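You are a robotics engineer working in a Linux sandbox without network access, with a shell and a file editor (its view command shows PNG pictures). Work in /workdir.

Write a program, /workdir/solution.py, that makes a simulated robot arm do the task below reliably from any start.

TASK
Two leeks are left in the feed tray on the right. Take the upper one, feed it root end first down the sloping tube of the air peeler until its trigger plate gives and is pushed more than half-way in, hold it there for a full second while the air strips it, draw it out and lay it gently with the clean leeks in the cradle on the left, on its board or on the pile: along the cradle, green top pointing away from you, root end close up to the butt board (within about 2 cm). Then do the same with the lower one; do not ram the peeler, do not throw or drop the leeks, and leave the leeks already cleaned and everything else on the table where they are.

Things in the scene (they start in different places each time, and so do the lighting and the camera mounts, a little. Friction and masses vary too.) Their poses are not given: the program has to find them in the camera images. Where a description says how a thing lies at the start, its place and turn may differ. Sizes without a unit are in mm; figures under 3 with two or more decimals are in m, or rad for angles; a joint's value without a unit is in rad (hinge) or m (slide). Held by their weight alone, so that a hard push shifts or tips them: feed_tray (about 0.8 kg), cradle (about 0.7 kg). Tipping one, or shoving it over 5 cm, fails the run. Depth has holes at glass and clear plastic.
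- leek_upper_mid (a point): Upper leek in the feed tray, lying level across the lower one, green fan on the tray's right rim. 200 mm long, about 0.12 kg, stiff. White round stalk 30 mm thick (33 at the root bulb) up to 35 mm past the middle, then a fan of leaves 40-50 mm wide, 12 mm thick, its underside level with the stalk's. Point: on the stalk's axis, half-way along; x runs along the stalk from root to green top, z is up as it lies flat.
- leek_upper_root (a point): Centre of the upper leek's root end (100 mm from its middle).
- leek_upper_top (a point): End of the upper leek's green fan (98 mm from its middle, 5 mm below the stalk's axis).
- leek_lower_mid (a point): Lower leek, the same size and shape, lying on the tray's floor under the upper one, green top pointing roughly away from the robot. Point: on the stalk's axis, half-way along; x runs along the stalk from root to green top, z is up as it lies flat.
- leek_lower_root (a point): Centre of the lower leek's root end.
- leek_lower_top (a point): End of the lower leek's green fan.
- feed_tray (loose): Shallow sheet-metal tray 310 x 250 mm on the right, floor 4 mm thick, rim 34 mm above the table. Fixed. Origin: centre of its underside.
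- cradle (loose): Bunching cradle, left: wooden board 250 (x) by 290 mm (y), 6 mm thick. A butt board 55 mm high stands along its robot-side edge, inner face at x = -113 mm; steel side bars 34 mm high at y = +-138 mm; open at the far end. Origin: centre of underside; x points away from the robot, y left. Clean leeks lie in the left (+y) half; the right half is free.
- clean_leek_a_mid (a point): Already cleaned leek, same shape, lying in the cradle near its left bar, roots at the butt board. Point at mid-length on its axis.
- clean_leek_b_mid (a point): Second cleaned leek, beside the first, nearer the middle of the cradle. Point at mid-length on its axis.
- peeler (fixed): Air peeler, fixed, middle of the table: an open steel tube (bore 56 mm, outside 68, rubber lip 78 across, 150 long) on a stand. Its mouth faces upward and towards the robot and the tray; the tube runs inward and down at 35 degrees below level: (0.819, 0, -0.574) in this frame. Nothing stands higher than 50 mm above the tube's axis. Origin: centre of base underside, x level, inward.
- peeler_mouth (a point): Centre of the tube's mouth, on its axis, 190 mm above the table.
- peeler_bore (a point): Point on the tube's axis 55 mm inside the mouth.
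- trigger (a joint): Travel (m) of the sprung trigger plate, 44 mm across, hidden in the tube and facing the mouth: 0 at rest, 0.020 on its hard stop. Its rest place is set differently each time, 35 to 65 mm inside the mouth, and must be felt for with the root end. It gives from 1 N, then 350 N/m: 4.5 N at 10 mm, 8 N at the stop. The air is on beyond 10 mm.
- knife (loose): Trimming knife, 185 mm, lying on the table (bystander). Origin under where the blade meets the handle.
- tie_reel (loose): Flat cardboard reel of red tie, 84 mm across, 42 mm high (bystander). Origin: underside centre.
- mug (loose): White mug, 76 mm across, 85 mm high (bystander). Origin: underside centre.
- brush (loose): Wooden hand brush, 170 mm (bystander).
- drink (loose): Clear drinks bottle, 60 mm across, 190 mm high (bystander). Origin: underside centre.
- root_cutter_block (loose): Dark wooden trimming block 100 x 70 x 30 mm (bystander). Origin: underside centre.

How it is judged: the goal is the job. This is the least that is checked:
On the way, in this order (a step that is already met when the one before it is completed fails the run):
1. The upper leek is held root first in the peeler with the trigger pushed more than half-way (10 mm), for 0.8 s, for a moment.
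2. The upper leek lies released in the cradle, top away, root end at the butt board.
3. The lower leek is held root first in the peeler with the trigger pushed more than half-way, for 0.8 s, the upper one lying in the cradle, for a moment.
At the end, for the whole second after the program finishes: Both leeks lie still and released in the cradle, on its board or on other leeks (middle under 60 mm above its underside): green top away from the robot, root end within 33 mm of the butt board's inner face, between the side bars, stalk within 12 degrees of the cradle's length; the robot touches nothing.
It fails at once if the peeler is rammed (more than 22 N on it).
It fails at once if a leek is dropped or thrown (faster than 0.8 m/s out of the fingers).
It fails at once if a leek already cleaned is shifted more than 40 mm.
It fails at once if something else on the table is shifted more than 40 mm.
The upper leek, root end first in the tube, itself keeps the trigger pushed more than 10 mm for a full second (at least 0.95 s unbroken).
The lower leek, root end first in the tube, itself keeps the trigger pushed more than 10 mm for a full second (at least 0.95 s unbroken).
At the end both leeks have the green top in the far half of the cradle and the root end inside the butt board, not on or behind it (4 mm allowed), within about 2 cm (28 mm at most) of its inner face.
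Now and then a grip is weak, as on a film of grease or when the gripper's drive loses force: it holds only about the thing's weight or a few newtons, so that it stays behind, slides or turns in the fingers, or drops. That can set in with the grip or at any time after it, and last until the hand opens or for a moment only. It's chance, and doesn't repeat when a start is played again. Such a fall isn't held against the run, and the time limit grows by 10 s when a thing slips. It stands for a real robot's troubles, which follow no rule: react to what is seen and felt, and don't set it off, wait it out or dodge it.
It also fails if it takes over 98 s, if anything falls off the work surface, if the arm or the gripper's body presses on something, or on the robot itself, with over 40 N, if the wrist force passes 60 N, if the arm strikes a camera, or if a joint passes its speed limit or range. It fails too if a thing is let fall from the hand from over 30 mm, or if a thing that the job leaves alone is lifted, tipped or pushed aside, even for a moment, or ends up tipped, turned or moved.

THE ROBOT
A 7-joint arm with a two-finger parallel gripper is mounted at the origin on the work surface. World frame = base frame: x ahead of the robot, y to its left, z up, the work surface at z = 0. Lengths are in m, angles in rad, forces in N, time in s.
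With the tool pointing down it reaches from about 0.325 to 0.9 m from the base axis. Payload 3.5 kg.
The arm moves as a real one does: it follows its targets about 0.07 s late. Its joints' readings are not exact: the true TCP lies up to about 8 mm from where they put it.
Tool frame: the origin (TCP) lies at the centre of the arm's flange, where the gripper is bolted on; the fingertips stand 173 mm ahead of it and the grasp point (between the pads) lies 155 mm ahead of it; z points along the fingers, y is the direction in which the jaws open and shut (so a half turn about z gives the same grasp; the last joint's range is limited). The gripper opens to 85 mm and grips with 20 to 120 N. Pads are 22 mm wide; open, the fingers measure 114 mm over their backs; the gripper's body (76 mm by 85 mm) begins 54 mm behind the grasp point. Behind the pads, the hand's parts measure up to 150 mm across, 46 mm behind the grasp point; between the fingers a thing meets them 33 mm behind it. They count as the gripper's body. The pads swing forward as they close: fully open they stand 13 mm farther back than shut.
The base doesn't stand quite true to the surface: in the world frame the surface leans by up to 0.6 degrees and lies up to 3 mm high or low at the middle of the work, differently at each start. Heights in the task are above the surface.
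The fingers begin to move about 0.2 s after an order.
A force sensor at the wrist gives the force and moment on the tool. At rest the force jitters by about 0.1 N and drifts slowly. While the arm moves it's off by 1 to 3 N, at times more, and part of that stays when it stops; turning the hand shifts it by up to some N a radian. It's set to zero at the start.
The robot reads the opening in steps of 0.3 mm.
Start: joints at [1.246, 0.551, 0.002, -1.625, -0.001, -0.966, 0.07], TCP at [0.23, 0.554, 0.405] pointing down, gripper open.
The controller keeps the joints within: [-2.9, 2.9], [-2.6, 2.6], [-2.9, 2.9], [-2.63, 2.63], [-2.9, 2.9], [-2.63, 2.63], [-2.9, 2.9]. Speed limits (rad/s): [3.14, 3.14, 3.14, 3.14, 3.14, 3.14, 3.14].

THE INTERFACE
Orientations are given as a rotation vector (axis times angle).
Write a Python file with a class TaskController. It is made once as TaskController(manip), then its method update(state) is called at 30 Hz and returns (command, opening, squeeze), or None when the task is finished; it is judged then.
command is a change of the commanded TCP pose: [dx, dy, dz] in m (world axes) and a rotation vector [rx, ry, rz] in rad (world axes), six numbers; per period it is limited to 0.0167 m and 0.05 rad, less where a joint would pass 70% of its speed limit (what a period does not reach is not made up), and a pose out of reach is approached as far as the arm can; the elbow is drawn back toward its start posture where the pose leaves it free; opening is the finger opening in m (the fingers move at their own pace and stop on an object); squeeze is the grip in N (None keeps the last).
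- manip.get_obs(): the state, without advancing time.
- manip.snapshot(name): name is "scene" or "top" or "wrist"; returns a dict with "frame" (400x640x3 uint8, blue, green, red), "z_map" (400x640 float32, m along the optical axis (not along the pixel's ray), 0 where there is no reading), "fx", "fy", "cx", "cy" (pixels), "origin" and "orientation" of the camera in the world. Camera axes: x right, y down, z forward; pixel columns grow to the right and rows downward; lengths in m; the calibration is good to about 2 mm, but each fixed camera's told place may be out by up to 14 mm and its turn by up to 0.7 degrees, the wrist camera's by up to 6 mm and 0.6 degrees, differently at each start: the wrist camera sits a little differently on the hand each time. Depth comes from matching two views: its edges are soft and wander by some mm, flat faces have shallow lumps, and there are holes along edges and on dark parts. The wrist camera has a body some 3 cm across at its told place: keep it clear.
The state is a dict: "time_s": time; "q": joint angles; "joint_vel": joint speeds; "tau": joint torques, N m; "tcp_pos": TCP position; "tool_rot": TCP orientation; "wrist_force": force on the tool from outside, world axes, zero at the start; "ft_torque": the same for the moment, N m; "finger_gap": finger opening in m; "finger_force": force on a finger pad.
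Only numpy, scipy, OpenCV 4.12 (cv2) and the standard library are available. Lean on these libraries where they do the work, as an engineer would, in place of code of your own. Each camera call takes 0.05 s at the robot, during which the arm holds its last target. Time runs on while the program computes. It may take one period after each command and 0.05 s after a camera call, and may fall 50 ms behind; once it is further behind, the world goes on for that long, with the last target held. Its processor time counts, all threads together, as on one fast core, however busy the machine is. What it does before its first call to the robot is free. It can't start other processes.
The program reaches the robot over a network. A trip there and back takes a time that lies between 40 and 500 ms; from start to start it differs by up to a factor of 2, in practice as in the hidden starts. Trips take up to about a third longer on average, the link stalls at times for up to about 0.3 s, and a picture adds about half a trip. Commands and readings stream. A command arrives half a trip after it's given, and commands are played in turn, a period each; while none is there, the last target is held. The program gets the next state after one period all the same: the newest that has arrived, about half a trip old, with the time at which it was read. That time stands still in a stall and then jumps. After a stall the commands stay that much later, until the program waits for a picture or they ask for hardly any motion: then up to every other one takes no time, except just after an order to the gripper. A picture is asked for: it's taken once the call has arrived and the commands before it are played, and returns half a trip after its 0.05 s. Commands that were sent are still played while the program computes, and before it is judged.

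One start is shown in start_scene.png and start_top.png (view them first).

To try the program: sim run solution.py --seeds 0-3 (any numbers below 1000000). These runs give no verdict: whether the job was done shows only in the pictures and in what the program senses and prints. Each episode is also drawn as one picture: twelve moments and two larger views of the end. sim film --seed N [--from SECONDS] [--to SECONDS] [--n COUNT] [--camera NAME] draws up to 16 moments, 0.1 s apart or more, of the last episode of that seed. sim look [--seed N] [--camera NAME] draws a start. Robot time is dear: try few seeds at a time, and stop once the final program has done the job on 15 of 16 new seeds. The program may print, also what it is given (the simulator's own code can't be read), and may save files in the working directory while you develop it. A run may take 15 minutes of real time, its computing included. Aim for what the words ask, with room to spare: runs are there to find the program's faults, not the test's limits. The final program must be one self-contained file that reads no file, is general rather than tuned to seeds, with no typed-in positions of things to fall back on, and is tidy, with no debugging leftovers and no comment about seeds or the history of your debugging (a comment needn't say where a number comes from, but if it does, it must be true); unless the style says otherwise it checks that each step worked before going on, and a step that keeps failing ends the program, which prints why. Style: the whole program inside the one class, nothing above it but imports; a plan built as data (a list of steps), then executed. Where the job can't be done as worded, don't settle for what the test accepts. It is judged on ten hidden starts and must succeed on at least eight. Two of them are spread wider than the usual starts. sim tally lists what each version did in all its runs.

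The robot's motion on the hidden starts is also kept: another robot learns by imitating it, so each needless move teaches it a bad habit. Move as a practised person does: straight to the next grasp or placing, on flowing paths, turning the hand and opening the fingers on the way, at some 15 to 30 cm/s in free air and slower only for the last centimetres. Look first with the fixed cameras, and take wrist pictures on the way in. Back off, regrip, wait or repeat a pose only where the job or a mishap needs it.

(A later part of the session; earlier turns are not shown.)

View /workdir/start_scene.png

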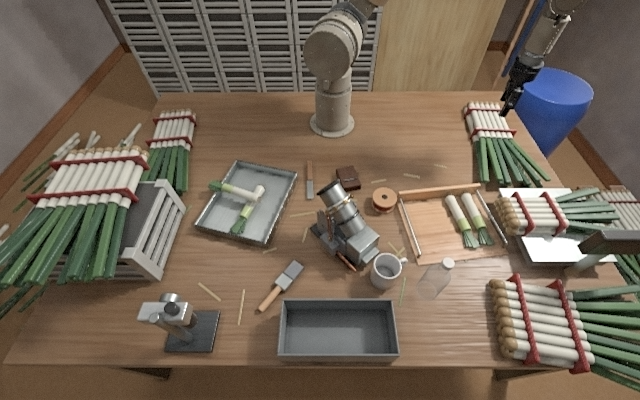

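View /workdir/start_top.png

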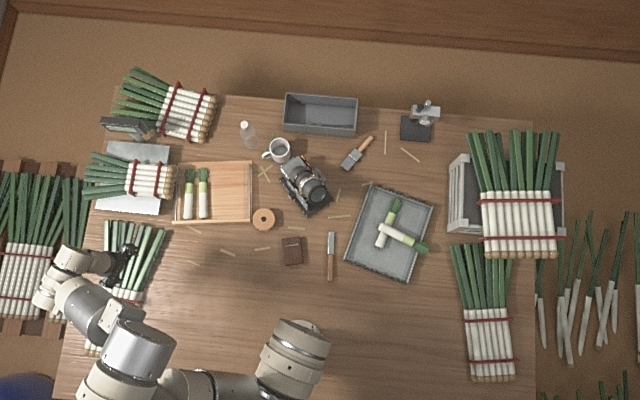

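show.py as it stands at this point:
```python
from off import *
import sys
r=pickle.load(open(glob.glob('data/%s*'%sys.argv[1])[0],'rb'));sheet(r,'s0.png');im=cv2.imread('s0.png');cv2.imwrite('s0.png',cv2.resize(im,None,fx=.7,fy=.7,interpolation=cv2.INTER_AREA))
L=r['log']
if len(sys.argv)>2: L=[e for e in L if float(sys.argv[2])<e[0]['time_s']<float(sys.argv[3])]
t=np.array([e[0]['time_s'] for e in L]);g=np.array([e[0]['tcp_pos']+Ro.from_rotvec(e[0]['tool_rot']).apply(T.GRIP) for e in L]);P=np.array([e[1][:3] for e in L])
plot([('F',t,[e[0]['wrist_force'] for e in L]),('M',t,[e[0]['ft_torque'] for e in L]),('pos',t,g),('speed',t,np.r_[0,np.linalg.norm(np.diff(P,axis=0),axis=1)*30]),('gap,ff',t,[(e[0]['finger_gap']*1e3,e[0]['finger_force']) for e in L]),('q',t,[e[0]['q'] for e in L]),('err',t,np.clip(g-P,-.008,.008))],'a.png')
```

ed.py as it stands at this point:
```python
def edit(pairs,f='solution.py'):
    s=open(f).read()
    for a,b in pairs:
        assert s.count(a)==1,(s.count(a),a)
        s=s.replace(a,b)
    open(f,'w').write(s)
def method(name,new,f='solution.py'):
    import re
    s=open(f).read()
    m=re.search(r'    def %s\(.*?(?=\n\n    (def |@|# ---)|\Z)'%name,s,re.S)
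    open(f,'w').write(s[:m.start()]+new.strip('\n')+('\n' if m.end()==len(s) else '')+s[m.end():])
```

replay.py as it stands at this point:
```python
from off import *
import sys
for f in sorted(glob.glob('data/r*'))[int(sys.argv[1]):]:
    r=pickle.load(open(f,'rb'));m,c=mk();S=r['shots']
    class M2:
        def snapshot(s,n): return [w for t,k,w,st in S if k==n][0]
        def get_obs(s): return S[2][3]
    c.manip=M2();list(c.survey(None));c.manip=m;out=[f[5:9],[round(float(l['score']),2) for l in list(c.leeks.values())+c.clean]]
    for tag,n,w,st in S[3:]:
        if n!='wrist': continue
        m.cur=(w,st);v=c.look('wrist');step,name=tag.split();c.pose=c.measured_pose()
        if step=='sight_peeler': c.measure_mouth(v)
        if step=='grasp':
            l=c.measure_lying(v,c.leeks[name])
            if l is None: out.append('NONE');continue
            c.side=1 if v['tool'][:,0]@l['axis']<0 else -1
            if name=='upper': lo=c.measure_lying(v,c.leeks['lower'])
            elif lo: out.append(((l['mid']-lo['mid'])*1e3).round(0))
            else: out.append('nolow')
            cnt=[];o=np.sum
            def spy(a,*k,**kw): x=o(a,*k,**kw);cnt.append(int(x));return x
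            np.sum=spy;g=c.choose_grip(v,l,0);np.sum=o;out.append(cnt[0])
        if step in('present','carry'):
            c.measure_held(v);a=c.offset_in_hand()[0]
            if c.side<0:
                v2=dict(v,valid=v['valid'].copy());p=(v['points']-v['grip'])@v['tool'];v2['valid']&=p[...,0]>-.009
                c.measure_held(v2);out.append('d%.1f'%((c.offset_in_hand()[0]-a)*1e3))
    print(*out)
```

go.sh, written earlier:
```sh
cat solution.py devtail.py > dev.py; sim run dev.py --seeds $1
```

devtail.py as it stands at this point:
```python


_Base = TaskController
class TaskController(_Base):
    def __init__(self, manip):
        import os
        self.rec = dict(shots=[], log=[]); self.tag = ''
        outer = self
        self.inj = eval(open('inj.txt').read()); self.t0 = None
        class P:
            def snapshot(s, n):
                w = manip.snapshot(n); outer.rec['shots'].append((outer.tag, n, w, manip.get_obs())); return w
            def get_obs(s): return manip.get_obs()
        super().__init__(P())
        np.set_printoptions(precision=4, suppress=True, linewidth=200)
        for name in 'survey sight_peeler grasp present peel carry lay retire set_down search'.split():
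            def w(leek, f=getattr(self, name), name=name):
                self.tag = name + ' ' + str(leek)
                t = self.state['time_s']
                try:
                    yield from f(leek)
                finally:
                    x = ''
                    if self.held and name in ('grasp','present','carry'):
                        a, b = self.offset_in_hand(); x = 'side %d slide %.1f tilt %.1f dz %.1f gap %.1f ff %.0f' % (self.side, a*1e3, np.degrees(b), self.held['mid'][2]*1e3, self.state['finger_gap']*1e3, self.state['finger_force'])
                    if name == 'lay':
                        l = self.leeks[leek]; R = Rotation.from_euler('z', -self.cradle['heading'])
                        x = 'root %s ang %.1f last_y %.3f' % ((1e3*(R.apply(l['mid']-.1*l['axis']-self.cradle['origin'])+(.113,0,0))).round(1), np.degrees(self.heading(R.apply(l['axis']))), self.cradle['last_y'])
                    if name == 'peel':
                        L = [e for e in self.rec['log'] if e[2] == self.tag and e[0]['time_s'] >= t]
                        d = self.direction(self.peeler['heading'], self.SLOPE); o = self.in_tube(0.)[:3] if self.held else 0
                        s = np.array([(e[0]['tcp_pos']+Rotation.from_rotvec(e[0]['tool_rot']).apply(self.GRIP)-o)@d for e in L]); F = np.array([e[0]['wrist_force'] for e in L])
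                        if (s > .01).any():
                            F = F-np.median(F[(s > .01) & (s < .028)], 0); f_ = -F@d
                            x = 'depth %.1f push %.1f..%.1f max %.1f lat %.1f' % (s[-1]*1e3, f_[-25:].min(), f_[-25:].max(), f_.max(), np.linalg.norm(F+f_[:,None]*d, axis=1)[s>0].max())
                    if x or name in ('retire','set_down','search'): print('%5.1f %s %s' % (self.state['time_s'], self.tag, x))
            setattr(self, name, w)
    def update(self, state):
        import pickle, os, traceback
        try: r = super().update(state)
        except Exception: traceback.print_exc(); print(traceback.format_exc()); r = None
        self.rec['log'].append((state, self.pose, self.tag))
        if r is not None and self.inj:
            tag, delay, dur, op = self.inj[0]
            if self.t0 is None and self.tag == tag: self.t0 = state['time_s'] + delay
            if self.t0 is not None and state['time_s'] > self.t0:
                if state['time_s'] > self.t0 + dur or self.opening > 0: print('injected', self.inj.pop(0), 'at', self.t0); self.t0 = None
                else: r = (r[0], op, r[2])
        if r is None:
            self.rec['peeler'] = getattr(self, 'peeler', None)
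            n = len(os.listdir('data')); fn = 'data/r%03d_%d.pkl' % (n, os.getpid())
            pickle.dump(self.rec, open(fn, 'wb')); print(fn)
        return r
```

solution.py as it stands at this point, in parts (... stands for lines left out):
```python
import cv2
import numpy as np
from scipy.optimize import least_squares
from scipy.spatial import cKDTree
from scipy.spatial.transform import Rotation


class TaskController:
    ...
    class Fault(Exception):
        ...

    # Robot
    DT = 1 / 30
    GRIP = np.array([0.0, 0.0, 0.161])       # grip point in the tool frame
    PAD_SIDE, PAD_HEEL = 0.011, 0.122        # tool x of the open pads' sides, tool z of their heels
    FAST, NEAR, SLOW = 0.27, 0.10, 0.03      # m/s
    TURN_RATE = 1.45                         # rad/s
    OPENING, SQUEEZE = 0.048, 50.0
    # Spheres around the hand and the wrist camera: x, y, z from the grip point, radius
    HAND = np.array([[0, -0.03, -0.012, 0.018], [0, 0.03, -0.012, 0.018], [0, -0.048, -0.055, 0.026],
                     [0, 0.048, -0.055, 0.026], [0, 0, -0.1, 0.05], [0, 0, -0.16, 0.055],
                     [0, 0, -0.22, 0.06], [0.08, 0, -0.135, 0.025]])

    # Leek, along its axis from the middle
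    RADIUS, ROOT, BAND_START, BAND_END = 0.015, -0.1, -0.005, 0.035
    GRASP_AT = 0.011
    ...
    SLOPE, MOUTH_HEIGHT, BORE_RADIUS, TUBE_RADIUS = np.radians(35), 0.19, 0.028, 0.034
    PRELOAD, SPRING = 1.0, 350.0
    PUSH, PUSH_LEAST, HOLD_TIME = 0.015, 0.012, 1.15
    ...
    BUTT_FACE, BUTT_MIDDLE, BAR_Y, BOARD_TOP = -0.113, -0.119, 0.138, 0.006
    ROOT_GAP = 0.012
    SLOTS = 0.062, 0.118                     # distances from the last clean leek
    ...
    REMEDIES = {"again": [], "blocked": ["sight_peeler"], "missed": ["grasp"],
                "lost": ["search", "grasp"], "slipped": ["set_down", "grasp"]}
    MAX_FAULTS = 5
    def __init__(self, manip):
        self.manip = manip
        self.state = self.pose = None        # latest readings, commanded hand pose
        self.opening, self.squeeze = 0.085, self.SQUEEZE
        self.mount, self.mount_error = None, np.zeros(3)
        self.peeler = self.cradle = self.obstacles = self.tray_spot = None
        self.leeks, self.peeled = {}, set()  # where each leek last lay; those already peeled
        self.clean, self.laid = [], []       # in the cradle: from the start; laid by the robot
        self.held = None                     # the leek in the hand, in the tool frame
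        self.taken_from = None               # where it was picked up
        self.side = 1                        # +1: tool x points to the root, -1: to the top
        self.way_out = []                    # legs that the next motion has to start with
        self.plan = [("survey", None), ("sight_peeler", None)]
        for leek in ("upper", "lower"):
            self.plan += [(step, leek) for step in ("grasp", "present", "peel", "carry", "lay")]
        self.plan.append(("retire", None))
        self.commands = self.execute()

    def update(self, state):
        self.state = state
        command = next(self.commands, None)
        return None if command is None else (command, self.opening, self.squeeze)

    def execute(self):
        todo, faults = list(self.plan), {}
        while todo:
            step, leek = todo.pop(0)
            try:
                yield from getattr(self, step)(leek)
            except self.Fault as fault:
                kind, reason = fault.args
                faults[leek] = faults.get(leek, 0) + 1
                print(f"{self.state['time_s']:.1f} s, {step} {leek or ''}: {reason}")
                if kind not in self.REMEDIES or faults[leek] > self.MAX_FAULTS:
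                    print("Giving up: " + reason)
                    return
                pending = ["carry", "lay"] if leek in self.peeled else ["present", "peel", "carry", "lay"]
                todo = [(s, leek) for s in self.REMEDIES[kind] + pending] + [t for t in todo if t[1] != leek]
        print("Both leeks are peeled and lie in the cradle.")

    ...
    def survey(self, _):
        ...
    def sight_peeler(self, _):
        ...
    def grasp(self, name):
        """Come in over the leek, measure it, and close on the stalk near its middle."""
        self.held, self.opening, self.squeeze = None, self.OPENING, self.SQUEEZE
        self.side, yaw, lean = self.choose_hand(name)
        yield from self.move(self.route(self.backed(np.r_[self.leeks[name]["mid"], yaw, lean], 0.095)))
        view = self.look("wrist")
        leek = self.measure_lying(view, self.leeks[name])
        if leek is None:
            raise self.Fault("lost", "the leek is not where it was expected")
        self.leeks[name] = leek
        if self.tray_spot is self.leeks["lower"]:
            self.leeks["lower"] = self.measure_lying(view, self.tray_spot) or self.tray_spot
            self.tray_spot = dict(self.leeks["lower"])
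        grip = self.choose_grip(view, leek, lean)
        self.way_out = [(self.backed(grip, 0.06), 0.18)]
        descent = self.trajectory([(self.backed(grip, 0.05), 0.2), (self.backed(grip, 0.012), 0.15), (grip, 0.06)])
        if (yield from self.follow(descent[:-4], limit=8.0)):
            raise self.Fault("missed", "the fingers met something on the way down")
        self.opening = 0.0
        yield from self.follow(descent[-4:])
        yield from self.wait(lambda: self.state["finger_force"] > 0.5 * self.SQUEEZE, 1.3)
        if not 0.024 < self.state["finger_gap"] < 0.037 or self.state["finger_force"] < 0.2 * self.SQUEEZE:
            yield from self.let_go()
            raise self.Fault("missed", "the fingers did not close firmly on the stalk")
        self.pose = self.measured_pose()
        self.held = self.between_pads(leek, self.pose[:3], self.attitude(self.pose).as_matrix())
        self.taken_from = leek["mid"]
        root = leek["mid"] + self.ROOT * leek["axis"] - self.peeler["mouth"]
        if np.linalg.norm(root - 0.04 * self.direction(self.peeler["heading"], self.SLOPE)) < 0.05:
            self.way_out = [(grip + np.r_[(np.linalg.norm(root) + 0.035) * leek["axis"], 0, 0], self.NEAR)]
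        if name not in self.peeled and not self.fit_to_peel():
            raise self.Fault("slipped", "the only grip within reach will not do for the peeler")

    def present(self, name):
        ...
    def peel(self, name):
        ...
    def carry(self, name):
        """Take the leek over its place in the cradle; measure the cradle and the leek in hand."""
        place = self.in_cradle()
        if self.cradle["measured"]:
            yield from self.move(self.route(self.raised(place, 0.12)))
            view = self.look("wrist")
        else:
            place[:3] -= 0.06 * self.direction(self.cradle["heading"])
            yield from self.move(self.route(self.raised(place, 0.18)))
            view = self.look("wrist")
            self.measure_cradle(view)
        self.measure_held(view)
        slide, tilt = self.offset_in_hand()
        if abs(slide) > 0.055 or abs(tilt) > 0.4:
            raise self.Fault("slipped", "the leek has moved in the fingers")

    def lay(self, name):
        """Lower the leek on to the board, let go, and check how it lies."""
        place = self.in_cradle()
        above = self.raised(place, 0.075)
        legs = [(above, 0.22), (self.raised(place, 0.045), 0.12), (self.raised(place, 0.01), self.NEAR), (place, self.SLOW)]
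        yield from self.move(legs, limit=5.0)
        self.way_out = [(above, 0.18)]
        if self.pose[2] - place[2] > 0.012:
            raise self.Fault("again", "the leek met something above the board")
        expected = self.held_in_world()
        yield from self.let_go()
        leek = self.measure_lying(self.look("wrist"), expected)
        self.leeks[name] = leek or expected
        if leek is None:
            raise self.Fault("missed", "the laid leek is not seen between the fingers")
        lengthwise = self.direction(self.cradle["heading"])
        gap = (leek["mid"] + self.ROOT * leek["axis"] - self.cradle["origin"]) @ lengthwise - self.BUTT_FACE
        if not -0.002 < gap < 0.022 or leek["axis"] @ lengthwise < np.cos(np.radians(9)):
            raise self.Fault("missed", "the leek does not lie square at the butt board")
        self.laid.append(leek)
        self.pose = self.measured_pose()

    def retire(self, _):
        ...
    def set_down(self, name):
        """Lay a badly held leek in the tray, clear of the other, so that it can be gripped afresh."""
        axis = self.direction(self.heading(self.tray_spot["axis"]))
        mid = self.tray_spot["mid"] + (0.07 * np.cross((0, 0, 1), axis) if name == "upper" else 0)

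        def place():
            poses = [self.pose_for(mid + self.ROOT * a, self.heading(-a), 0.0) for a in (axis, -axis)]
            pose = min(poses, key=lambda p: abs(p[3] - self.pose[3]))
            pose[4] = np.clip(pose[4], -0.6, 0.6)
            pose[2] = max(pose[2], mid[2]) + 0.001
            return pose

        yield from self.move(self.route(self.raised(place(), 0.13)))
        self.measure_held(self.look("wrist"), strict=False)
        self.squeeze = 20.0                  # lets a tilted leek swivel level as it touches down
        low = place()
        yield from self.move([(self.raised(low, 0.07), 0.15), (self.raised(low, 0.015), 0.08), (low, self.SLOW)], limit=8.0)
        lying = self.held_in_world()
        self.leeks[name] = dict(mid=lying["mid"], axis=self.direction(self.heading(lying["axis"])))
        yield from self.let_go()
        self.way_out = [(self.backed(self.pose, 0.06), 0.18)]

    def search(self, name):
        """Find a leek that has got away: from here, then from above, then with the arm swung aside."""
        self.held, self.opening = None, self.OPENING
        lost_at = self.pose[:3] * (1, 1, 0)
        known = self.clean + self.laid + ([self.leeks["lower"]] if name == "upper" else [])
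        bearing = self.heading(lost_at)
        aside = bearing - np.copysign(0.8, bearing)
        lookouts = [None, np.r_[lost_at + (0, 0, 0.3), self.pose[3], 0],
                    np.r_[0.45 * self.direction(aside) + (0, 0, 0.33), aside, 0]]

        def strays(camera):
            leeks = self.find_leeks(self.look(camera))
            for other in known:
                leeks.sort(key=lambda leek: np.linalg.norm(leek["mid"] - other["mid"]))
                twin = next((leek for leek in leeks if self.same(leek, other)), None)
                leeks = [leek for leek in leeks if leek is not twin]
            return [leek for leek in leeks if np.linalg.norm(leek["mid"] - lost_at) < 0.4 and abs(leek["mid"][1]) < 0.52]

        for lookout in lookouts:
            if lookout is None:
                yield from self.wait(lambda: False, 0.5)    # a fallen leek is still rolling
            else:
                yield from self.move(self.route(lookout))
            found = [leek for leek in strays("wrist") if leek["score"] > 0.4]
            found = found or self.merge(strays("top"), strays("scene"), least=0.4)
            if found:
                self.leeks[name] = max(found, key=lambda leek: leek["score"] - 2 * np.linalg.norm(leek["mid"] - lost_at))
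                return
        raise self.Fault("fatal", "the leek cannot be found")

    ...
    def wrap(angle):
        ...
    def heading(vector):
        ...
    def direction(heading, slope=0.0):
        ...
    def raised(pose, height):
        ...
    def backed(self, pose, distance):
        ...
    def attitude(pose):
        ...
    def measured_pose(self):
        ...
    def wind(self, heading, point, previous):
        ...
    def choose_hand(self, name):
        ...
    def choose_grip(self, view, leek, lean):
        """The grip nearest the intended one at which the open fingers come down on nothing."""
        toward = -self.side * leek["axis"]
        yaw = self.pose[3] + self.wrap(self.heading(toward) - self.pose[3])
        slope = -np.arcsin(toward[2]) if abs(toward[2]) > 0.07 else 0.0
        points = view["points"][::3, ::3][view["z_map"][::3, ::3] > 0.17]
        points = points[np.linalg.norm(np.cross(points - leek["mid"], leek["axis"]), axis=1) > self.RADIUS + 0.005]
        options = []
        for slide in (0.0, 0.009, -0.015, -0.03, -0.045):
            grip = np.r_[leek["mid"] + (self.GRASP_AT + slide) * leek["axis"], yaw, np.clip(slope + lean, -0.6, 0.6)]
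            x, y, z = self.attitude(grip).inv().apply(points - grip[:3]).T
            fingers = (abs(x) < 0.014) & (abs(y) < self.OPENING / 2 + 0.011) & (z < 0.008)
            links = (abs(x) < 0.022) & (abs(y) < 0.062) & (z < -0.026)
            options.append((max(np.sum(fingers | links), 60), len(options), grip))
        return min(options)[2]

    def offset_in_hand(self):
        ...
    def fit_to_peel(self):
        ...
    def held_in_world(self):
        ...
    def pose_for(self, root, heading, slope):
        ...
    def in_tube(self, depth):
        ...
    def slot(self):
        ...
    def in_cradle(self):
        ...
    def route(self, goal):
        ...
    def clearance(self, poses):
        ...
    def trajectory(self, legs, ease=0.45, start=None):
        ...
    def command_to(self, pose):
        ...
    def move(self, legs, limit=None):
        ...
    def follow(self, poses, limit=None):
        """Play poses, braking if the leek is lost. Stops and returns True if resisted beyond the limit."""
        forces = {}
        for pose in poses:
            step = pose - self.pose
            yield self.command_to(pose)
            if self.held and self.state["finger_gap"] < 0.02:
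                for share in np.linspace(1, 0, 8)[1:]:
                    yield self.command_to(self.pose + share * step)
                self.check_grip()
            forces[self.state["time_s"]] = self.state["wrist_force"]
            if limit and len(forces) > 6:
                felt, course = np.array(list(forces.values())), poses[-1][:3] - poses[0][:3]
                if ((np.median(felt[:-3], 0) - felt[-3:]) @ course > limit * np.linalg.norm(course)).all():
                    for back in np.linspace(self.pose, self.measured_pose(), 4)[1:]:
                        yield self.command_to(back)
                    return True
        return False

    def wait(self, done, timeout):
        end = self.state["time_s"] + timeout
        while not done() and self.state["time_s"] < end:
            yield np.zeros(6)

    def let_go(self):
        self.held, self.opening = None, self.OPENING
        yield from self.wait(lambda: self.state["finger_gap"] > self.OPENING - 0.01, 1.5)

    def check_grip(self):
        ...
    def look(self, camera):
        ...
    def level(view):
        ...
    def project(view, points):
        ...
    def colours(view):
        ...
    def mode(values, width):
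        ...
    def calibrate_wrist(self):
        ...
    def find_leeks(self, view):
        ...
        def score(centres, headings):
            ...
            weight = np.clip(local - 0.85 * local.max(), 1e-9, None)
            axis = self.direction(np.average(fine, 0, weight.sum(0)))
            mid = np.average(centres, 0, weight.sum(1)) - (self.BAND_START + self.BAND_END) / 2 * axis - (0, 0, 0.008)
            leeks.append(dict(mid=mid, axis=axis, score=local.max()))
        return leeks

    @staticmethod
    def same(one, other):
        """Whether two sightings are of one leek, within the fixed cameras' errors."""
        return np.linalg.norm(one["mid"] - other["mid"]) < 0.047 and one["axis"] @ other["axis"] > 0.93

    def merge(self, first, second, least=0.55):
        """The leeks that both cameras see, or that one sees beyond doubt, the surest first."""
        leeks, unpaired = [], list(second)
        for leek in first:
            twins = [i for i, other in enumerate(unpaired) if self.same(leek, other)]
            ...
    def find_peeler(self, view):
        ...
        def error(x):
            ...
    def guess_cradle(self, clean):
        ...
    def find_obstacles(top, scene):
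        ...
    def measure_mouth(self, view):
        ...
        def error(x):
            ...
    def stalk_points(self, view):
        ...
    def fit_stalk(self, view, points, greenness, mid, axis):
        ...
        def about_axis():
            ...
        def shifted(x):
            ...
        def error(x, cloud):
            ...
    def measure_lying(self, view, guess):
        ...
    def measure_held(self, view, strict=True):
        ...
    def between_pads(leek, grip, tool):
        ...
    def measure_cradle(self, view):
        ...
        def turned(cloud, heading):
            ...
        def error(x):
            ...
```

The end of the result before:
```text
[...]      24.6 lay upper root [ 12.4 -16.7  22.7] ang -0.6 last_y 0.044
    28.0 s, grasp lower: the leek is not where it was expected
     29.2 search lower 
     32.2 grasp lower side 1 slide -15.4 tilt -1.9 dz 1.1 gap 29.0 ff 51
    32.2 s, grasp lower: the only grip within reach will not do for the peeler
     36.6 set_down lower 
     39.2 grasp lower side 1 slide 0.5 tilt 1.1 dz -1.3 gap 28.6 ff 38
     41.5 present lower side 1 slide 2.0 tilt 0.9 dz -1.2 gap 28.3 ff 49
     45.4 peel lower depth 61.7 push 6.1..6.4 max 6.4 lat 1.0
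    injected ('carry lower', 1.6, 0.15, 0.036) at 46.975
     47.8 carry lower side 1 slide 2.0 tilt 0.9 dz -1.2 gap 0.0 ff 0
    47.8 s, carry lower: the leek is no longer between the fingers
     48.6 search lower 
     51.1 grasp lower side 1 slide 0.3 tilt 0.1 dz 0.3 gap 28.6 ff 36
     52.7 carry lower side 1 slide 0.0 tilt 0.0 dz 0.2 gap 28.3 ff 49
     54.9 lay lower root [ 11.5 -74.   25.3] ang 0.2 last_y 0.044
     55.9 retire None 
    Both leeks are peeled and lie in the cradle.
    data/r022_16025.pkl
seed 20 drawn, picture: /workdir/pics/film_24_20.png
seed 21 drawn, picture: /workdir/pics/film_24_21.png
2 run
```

```bash
cd /workdir; sim film --seed 20 --from 9 --to 23.3 --n 16 --camera wrist; sim film --seed 20 --from 21.8 --to 23.3 --n 8 --camera wrist;  python3 show.py r022; ls data | tail -3
```

View /workdir/pics/film_24_20.png

View /workdir/s0.png

View /workdir/a.png

```text
picture: /workdir/pics/part_0_20.png
picture: /workdir/pics/part_1_20.png
r022_16025.pkl
v2444.pkl
v2447.pkl
```

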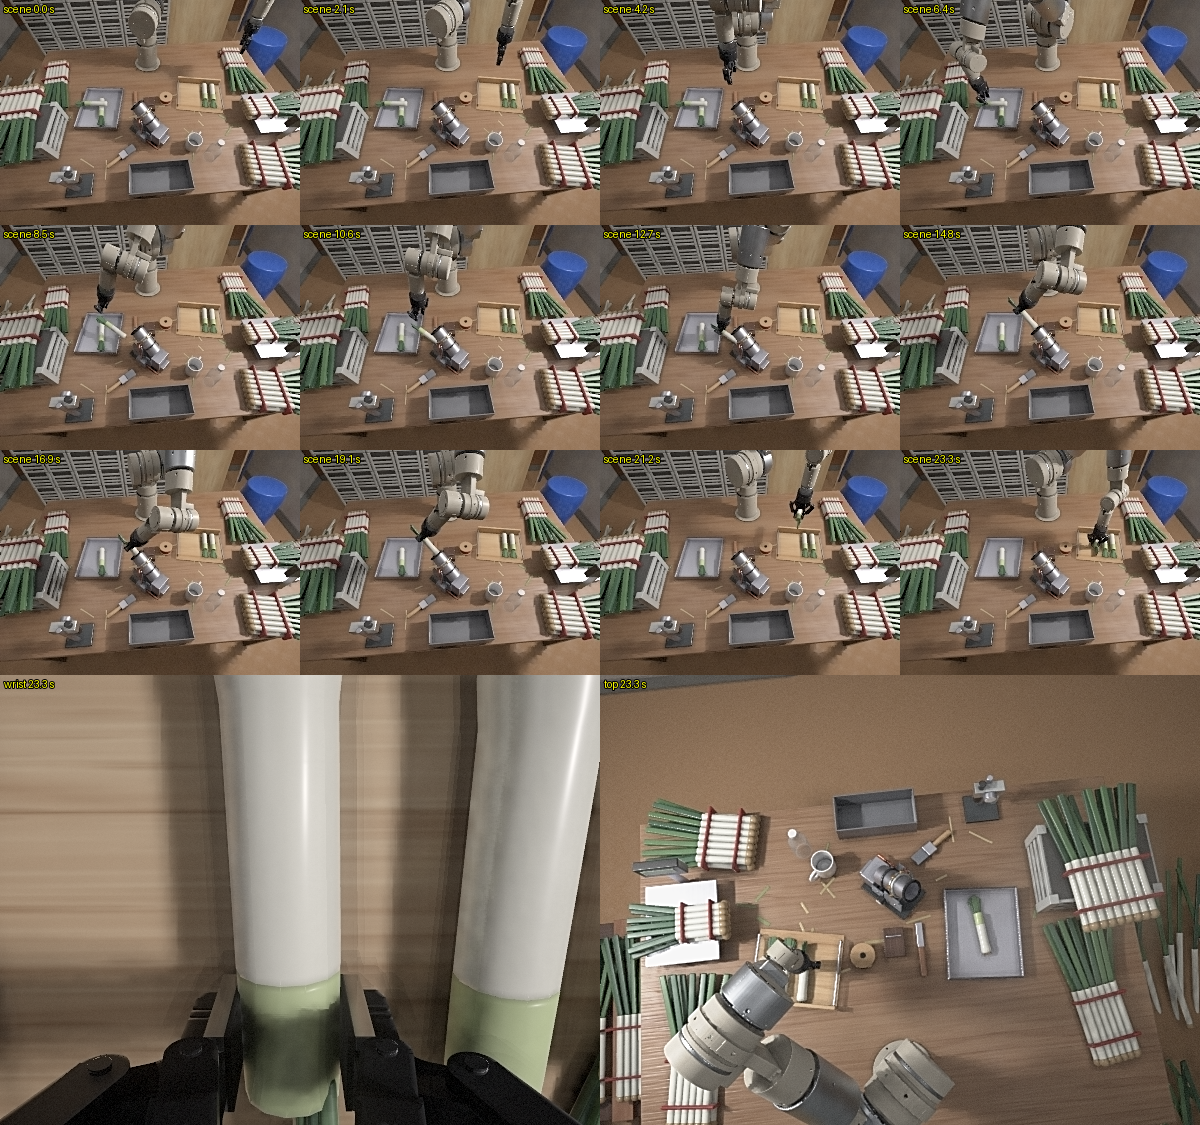

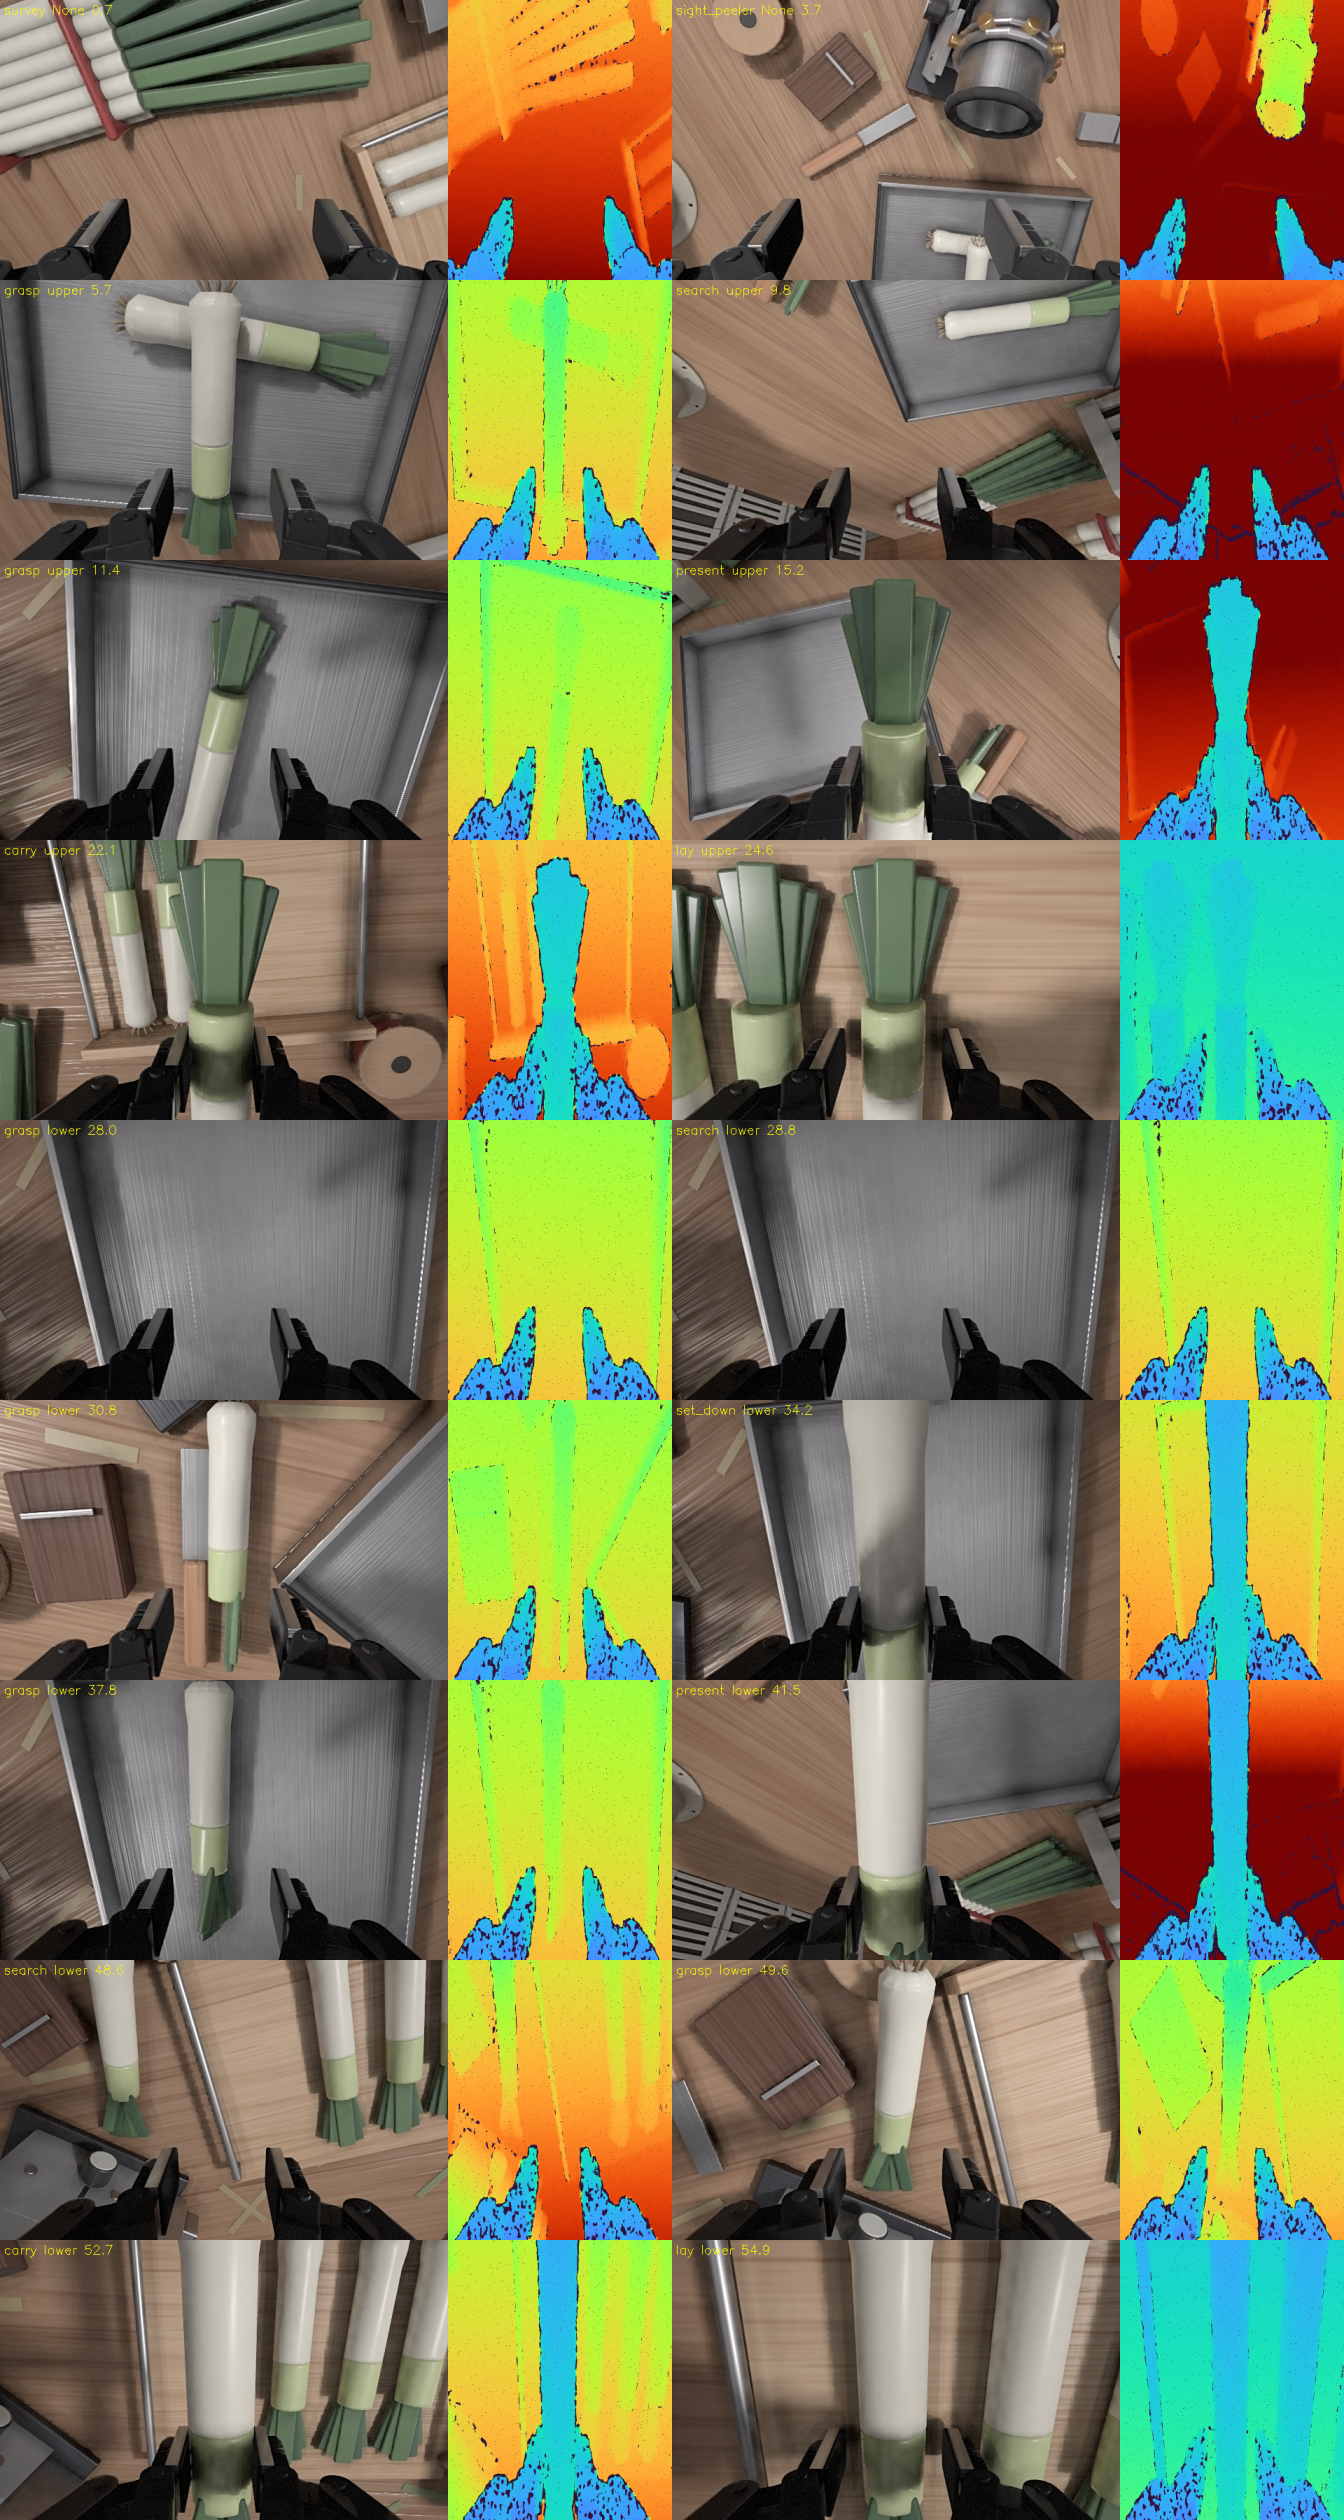

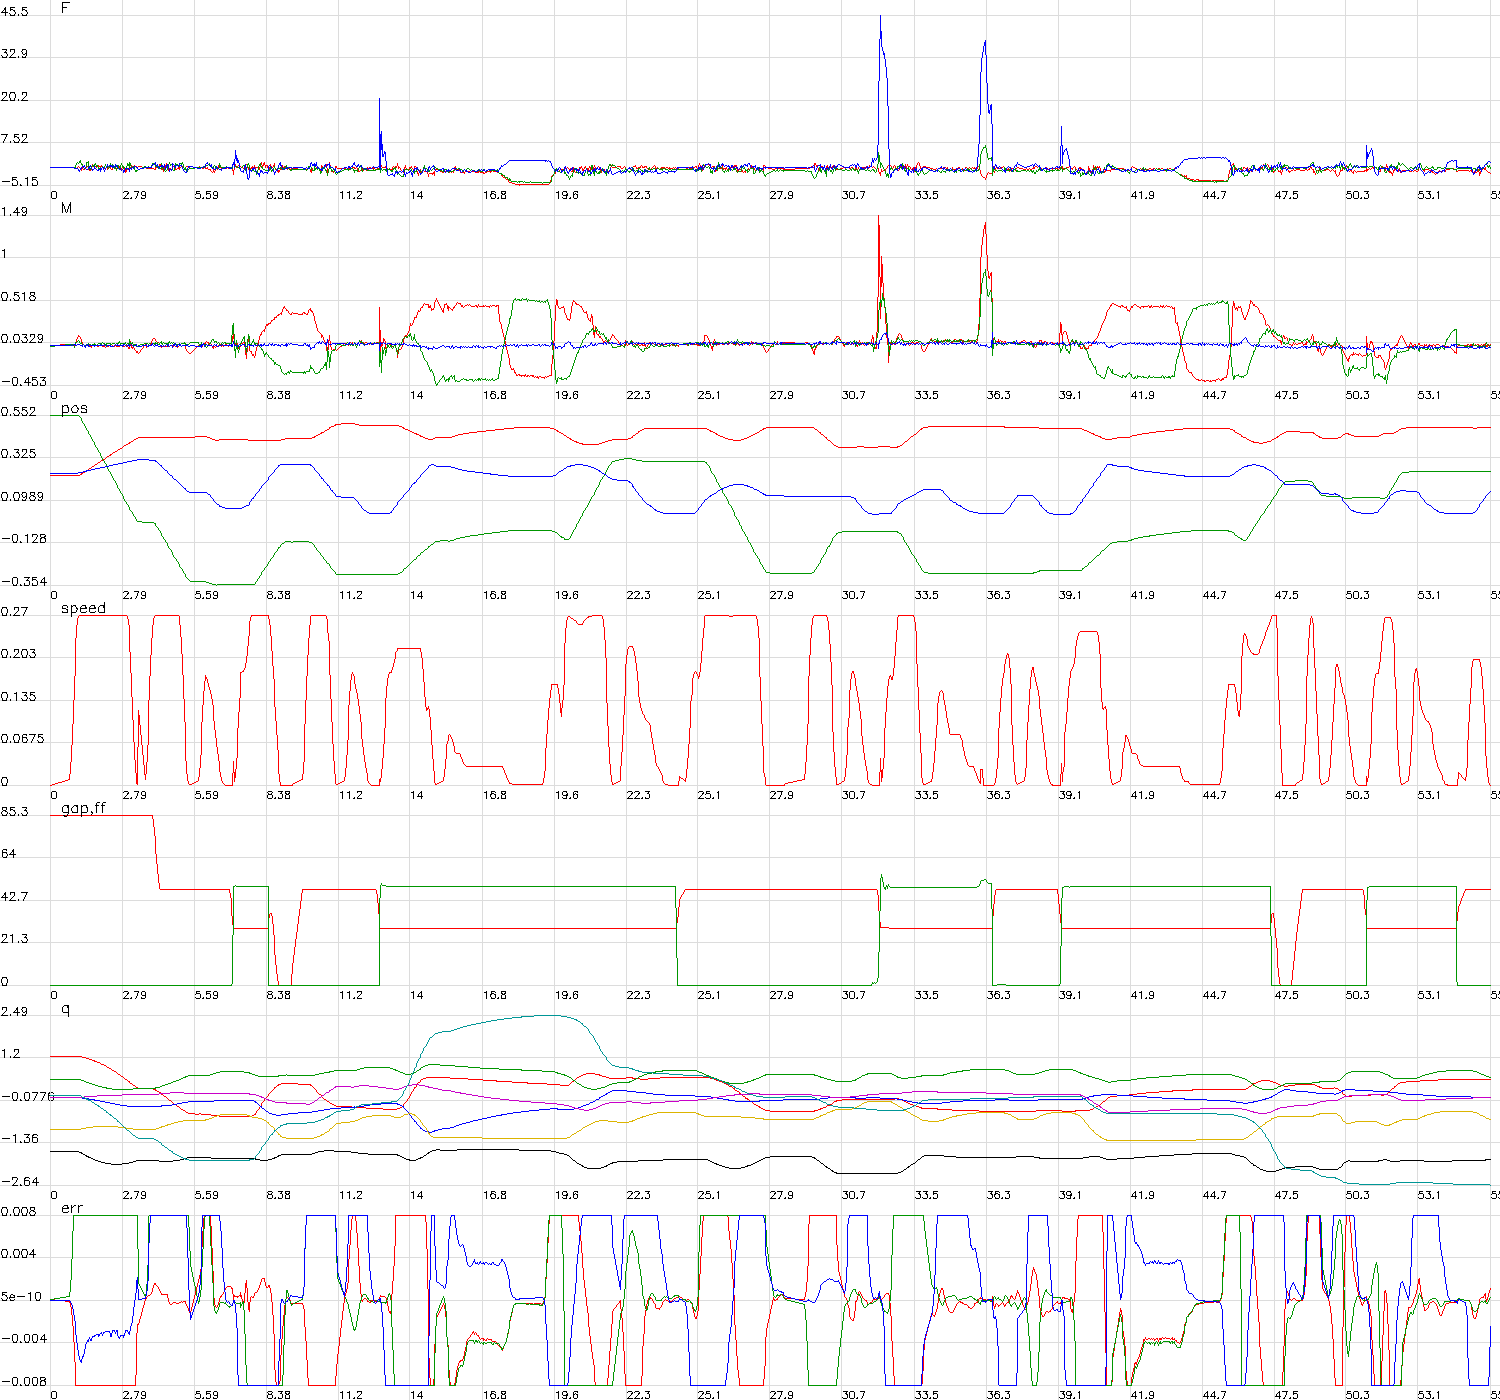

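```bash
cd /workdir; python3 - <<'E'
from ed import *
edit([
('OPENING, SQUEEZE = 0.048, 50.0','OPENING, SQUEEZE = 0.048, 40.0'),
('self.opening, self.squeeze = 0.085, self.SQUEEZE','self.opening = 0.085'),
('(command, self.opening, self.squeeze)','(command, self.opening, self.SQUEEZE)'),
('self.held, self.opening, self.squeeze = None, self.OPENING, self.SQUEEZE','self.held, self.opening = None, self.OPENING'),
('''        self.squeeze = 20.0                  # lets a tilted leek swivel level as it touches down
        low = place()
        yield from self.move([(self.raised(low, 0.07), 0.15), (self.raised(low, 0.015), 0.08), (low, self.SLOW)], limit=8.0)
''','''        yield from self.touch_down(name, place())
'''),
('todo, faults = list(self.plan), {}','todo = list(self.plan)'),
('faults[leek] = faults.get(leek, 0) + 1','self.faults[leek] = self.faults.get(leek, 0) + 1'),
('or faults[leek] >','or self.faults[leek] >'),
('''        self.plan = [("survey"''','''        self.faults = {}                     # count for each leek
        self.plan = [("survey"'''),
('''        above = self.raised(place, 0.075)
        legs = [(above, 0.22), (self.raised(place, 0.045), 0.12), (self.raised(place, 0.01), self.NEAR), (place, self.SLOW)]
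        yield from self.move(legs, limit=5.0)
        self.way_out = [(above, 0.18)]
        if self.pose[2] - place[2] > 0.012:
''','''        yield from self.touch_down(name, place)
        self.way_out = [(self.raised(place, 0.075), 0.18)]
        if self.pose[2] - place[2] > 0.02:
'''),
('''    def wait(self, done, timeout):''','''    def touch_down(self, name, place):
        """Lower the leek until it is placed or felt to touch. After a mishap its fan may hang on edge."""
        height, creep = (0.02, 0.013) if name in self.faults else (0.008, 0.02)
        legs = [(self.raised(place, 0.075), 0.22), (self.raised(place, 0.045), 0.12),
                (self.raised(place, height), self.NEAR), (place, creep)]
        yield from self.move(legs, limit=4.0)

    def wait(self, done, timeout):'''),
('''                if ((np.median(felt[:-3], 0) - felt[-3:]) @ course > limit * np.linalg.norm(course)).all():
''','''                resistance = (np.median(felt[:-3], 0) - felt[-3:]) @ course / (np.linalg.norm(course) + 1e-9)
                if resistance.min() > limit or resistance[-1] > limit + 8:
'''),
('''            place[:3] -= 0.06 * self.direction(self.cradle["heading"])
''','''            place[:3] -= 0.065 * self.direction(self.cradle["heading"] + 0.3)    # to see the butt board
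'''),
('''            leeks = self.find_leeks(self.look(camera))
            for other in known:
                leeks.sort(key=lambda leek: np.linalg.norm(leek["mid"] - other["mid"]))
''','''            view = self.look(camera)
            leeks = self.find_leeks(view)
            if camera == "wrist":
                measured = [(leek, self.measure_lying(view, leek)) for leek in leeks if leek["score"] > 0.3]
                leeks = [dict(leek, **fine) for leek, fine in measured if fine]
            for other in known:
                leeks.sort(key=lambda leek: np.linalg.norm(leek["mid"] - other["mid"]))
'''),
('''            found = [leek for leek in strays("wrist") if leek["score"] > 0.4]
            found = found or self.merge(''','''            found = strays("wrist") or self.merge('''),
('''        known = self.clean + self.laid + ([self.leeks["lower"]] if name == "upper" else [])
''',''),
('for other in known:','for other in self.other_leeks(name):'),
('''        if leek is None:
            raise self.Fault("lost", "the leek is not where it was expected")
''','''        if leek is None or any(self.same(leek, other, 0.02) for other in self.other_leeks(name)):
            raise self.Fault("lost", "the leek is not where it was expected")
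'''),
('''    def same(one, other):
        """Whether two sightings are of one leek, within the fixed cameras' errors."""
        return np.linalg.norm(one["mid"] - other["mid"]) < 0.047 and one["axis"] @ other["axis"] > 0.93
''','''    def same(one, other, within=0.047):
        """Whether two sightings are of one leek, by default within the fixed cameras' errors."""
        return np.linalg.norm(one["mid"] - other["mid"]) < within and one["axis"] @ other["axis"] > 0.88

    def other_leeks(self, name):
        return self.clean + self.laid + ([self.leeks["lower"]] if name == "upper" else [])
'''),
('''        for slide in (0.0, 0.009, -0.015, -0.03, -0.045):
''','''        for slide, lift in itertools.product((0.0, 0.009, -0.015, -0.03, -0.045), (0.0, 0.004)):
'''),
('''np.clip(slope + lean, -0.6, 0.6)]
''','''np.clip(slope + lean, -0.6, 0.6)]
            grip = self.backed(grip, lift)
'''),
('(z < 0.008)','(z < 0.011)'),
('import cv2\n','import itertools\n\nimport cv2\n'),
])
s=open('devtail.py').read()
s=s.replace("        if r is None:\n            self.rec['peeler']","        if r is None or np.linalg.norm(state['wrist_force'])>48:\n            self.rec['peeler']")
open('devtail.py','w').write(s)
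E
python3 replay.py 0 2>&1 | head -12; bash go.sh 20-21
```

```text
r012 [1.37, 1.46, 1.24, 0.63] 12 [2. 0. 1.] 16 d-0.1 d0.1
r013 [1.4, 1.55, 1.19, 1.08] 22 [1. 1. 0.] 16 d0.2 d0.8
r014 [1.35, 1.49, 1.28, 1.24] 17 [2. 1. 1.] 11 d-0.4 d-0.1
r015 [1.11, 1.38, 1.17, 1.11] 27 [ 2. -1.  0.] 12 d-0.2 d0.5
r016 [1.35, 1.47, 1.19, 1.15] 24 [2. 1. 0.] 26 d0.3 d0.2
r017 [1.5, 1.55, 0.98, 0.85] 19 [-0. -1.  1.] 15 d0.5 d0.5
r018 [1.53, 1.37, 0.95, 0.94] 21 [3. 1. 0.] 8 d-0.2 d-0.0
r019 [1.42, 1.24, 1.07, 1.04] 32 [ 0. -0.  1.] 20 d-0.1 d0.4
r020 [1.39, 1.5, 1.06, 1.01] 18 [1. 3. 1.] 13 d0.5 d0.4
r021 [1.36, 1.56, 0.93, 0.82] 20 [ 2.  1. -0.] 10 d1.3 d0.3
r022 [1.47, 1.52, 1.05, 1.04] 22 NONE NONE NONE [-21.  25.  -0.] 26 d0.0 NONE d-0.0
seed 20: stopped at 45.22 s: the force at the wrist passed 60 N (45.22 s, 0.41 s of it while the program computed)
  peaks (forces smoothed over 0.04 s; joint_speed as a share of its limit): {'wrist_N': 60.28, 'joint_speed': 0.58}
  printed:
      7.2 grasp upper side 1 slide 1.4 tilt -0.7 dz 0.8 gap 28.6 ff 39
    injected ('present upper', 0.9, 0.15, 0.036) at 8.05
      8.9 present upper side 1 slide 1.4 tilt -0.7 dz 0.8 gap 0.0 ff 0
    8.9 s, present upper: the leek is no longer between the fingers
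      9.9 search upper 
     12.5 grasp upper side 1 slide 0.2 tilt -0.1 dz 1.1 gap 28.6 ff 43
     14.3 present upper side 1 slide 1.0 tilt -0.6 dz -1.0 gap 28.6 ff 39
     18.4 peel upper depth 69.5 push 6.0..6.3 max 6.3 lat 1.0
     21.5 carry upper side 1 slide 1.0 tilt -0.5 dz -1.0 gap 28.6 ff 39
     24.9 lay upper root [  7.2 -32.8  22.3] ang 0.2 last_y 0.036
     29.6 grasp lower side -1 slide 0.3 tilt 0.5 dz 0.5 gap 28.6 ff 40
     32.5 present lower side -1 slide -1.3 tilt 0.8 dz 0.2 gap 28.6 ff 39
     36.9 peel lower depth 69.9 push 6.0..6.3 max 6.3 lat 1.1
    injected ('carry lower', 1.6, 0.15, 0.036) at 38.5083
     39.5 carry lower side -1 slide -1.3 tilt 0.8 dz 0.2 gap 0.0 ff 0
    39.5 s, carry lower: the leek is no longer between the fingers
     40.4 search lower 
     42.8 grasp lower side -1 slide 2.3 tilt 0.4 dz 4.0 gap 35.7 ff 39
     44.1 carry lower side -1 slide 1.6 tilt -7.4 dz -1.1 gap 32.6 ff 40
    data/r023_19336.pkl
     45.2 lay lower root [   1.9 -169.2   16. ] ang 6.8 last_y 0.036
seed 21: ran (46.7 s, 0.27 s of it while the program computed)
  peaks (forces smoothed over 0.04 s; joint_speed as a share of its limit): {'wrist_N': 20.65, 'joint_speed': 0.55}
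  printed:
      7.1 grasp upper side 1 slide 0.2 tilt -0.4 dz -0.4 gap 28.6 ff 37
      8.0 present upper side 1 slide 0.2 tilt -0.4 dz -0.4 gap 0.0 ff 0
    8.0 s, present upper: the leek is no longer between the fingers
    injected ('present upper', 0.9, 0.15, 0.036) at 7.983300000000001
     10.2 grasp upper side 1 slide -0.1 tilt -0.4 dz 0.3 gap 28.6 ff 36
     12.4 present upper side 1 slide 0.0 tilt -0.6 dz 0.5 gap 28.6 ff 39
     16.4 peel upper depth 61.7 push 6.0..6.3 max 6.3 lat 1.0
     19.3 carry upper side 1 slide 0.0 tilt -0.6 dz 0.5 gap 28.6 ff 39
     23.0 lay upper root [ 12.1 -22.5  22.4] ang 0.5 last_y 0.040
     27.8 grasp lower side 1 slide 0.4 tilt 0.6 dz 0.5 gap 28.6 ff 37
     30.2 present lower side 1 slide -0.5 tilt 0.5 dz 0.5 gap 28.6 ff 40
     34.1 peel lower depth 62.1 push 6.0..6.3 max 6.3 lat 1.2
    injected ('carry lower', 1.6, 0.15, 0.036) at 35.691700000000004
     36.6 carry lower side 1 slide -0.5 tilt 0.5 dz 0.5 gap 0.0 ff 0
    36.6 s, carry lower: the leek is no longer between the fingers
     37.3 search lower 
     39.7 grasp lower side 1 slide -45.3 tilt 0.0 dz 4.8 gap 28.6 ff 42
     41.1 carry lower side 1 slide -45.0 tilt 1.0 dz 5.4 gap 28.6 ff 39
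     44.3 lay lower root [ 12.1 -77.1  26.2] ang 0.1 last_y 0.040
     45.3 retire None 
    Both leeks are peeled and lie in the cradle.
    data/r024_19335.pkl
seed 20 drawn, picture: /workdir/pics/film_26_20.png
seed 21 drawn, picture: /workdir/pics/film_26_21.png
2 run
```

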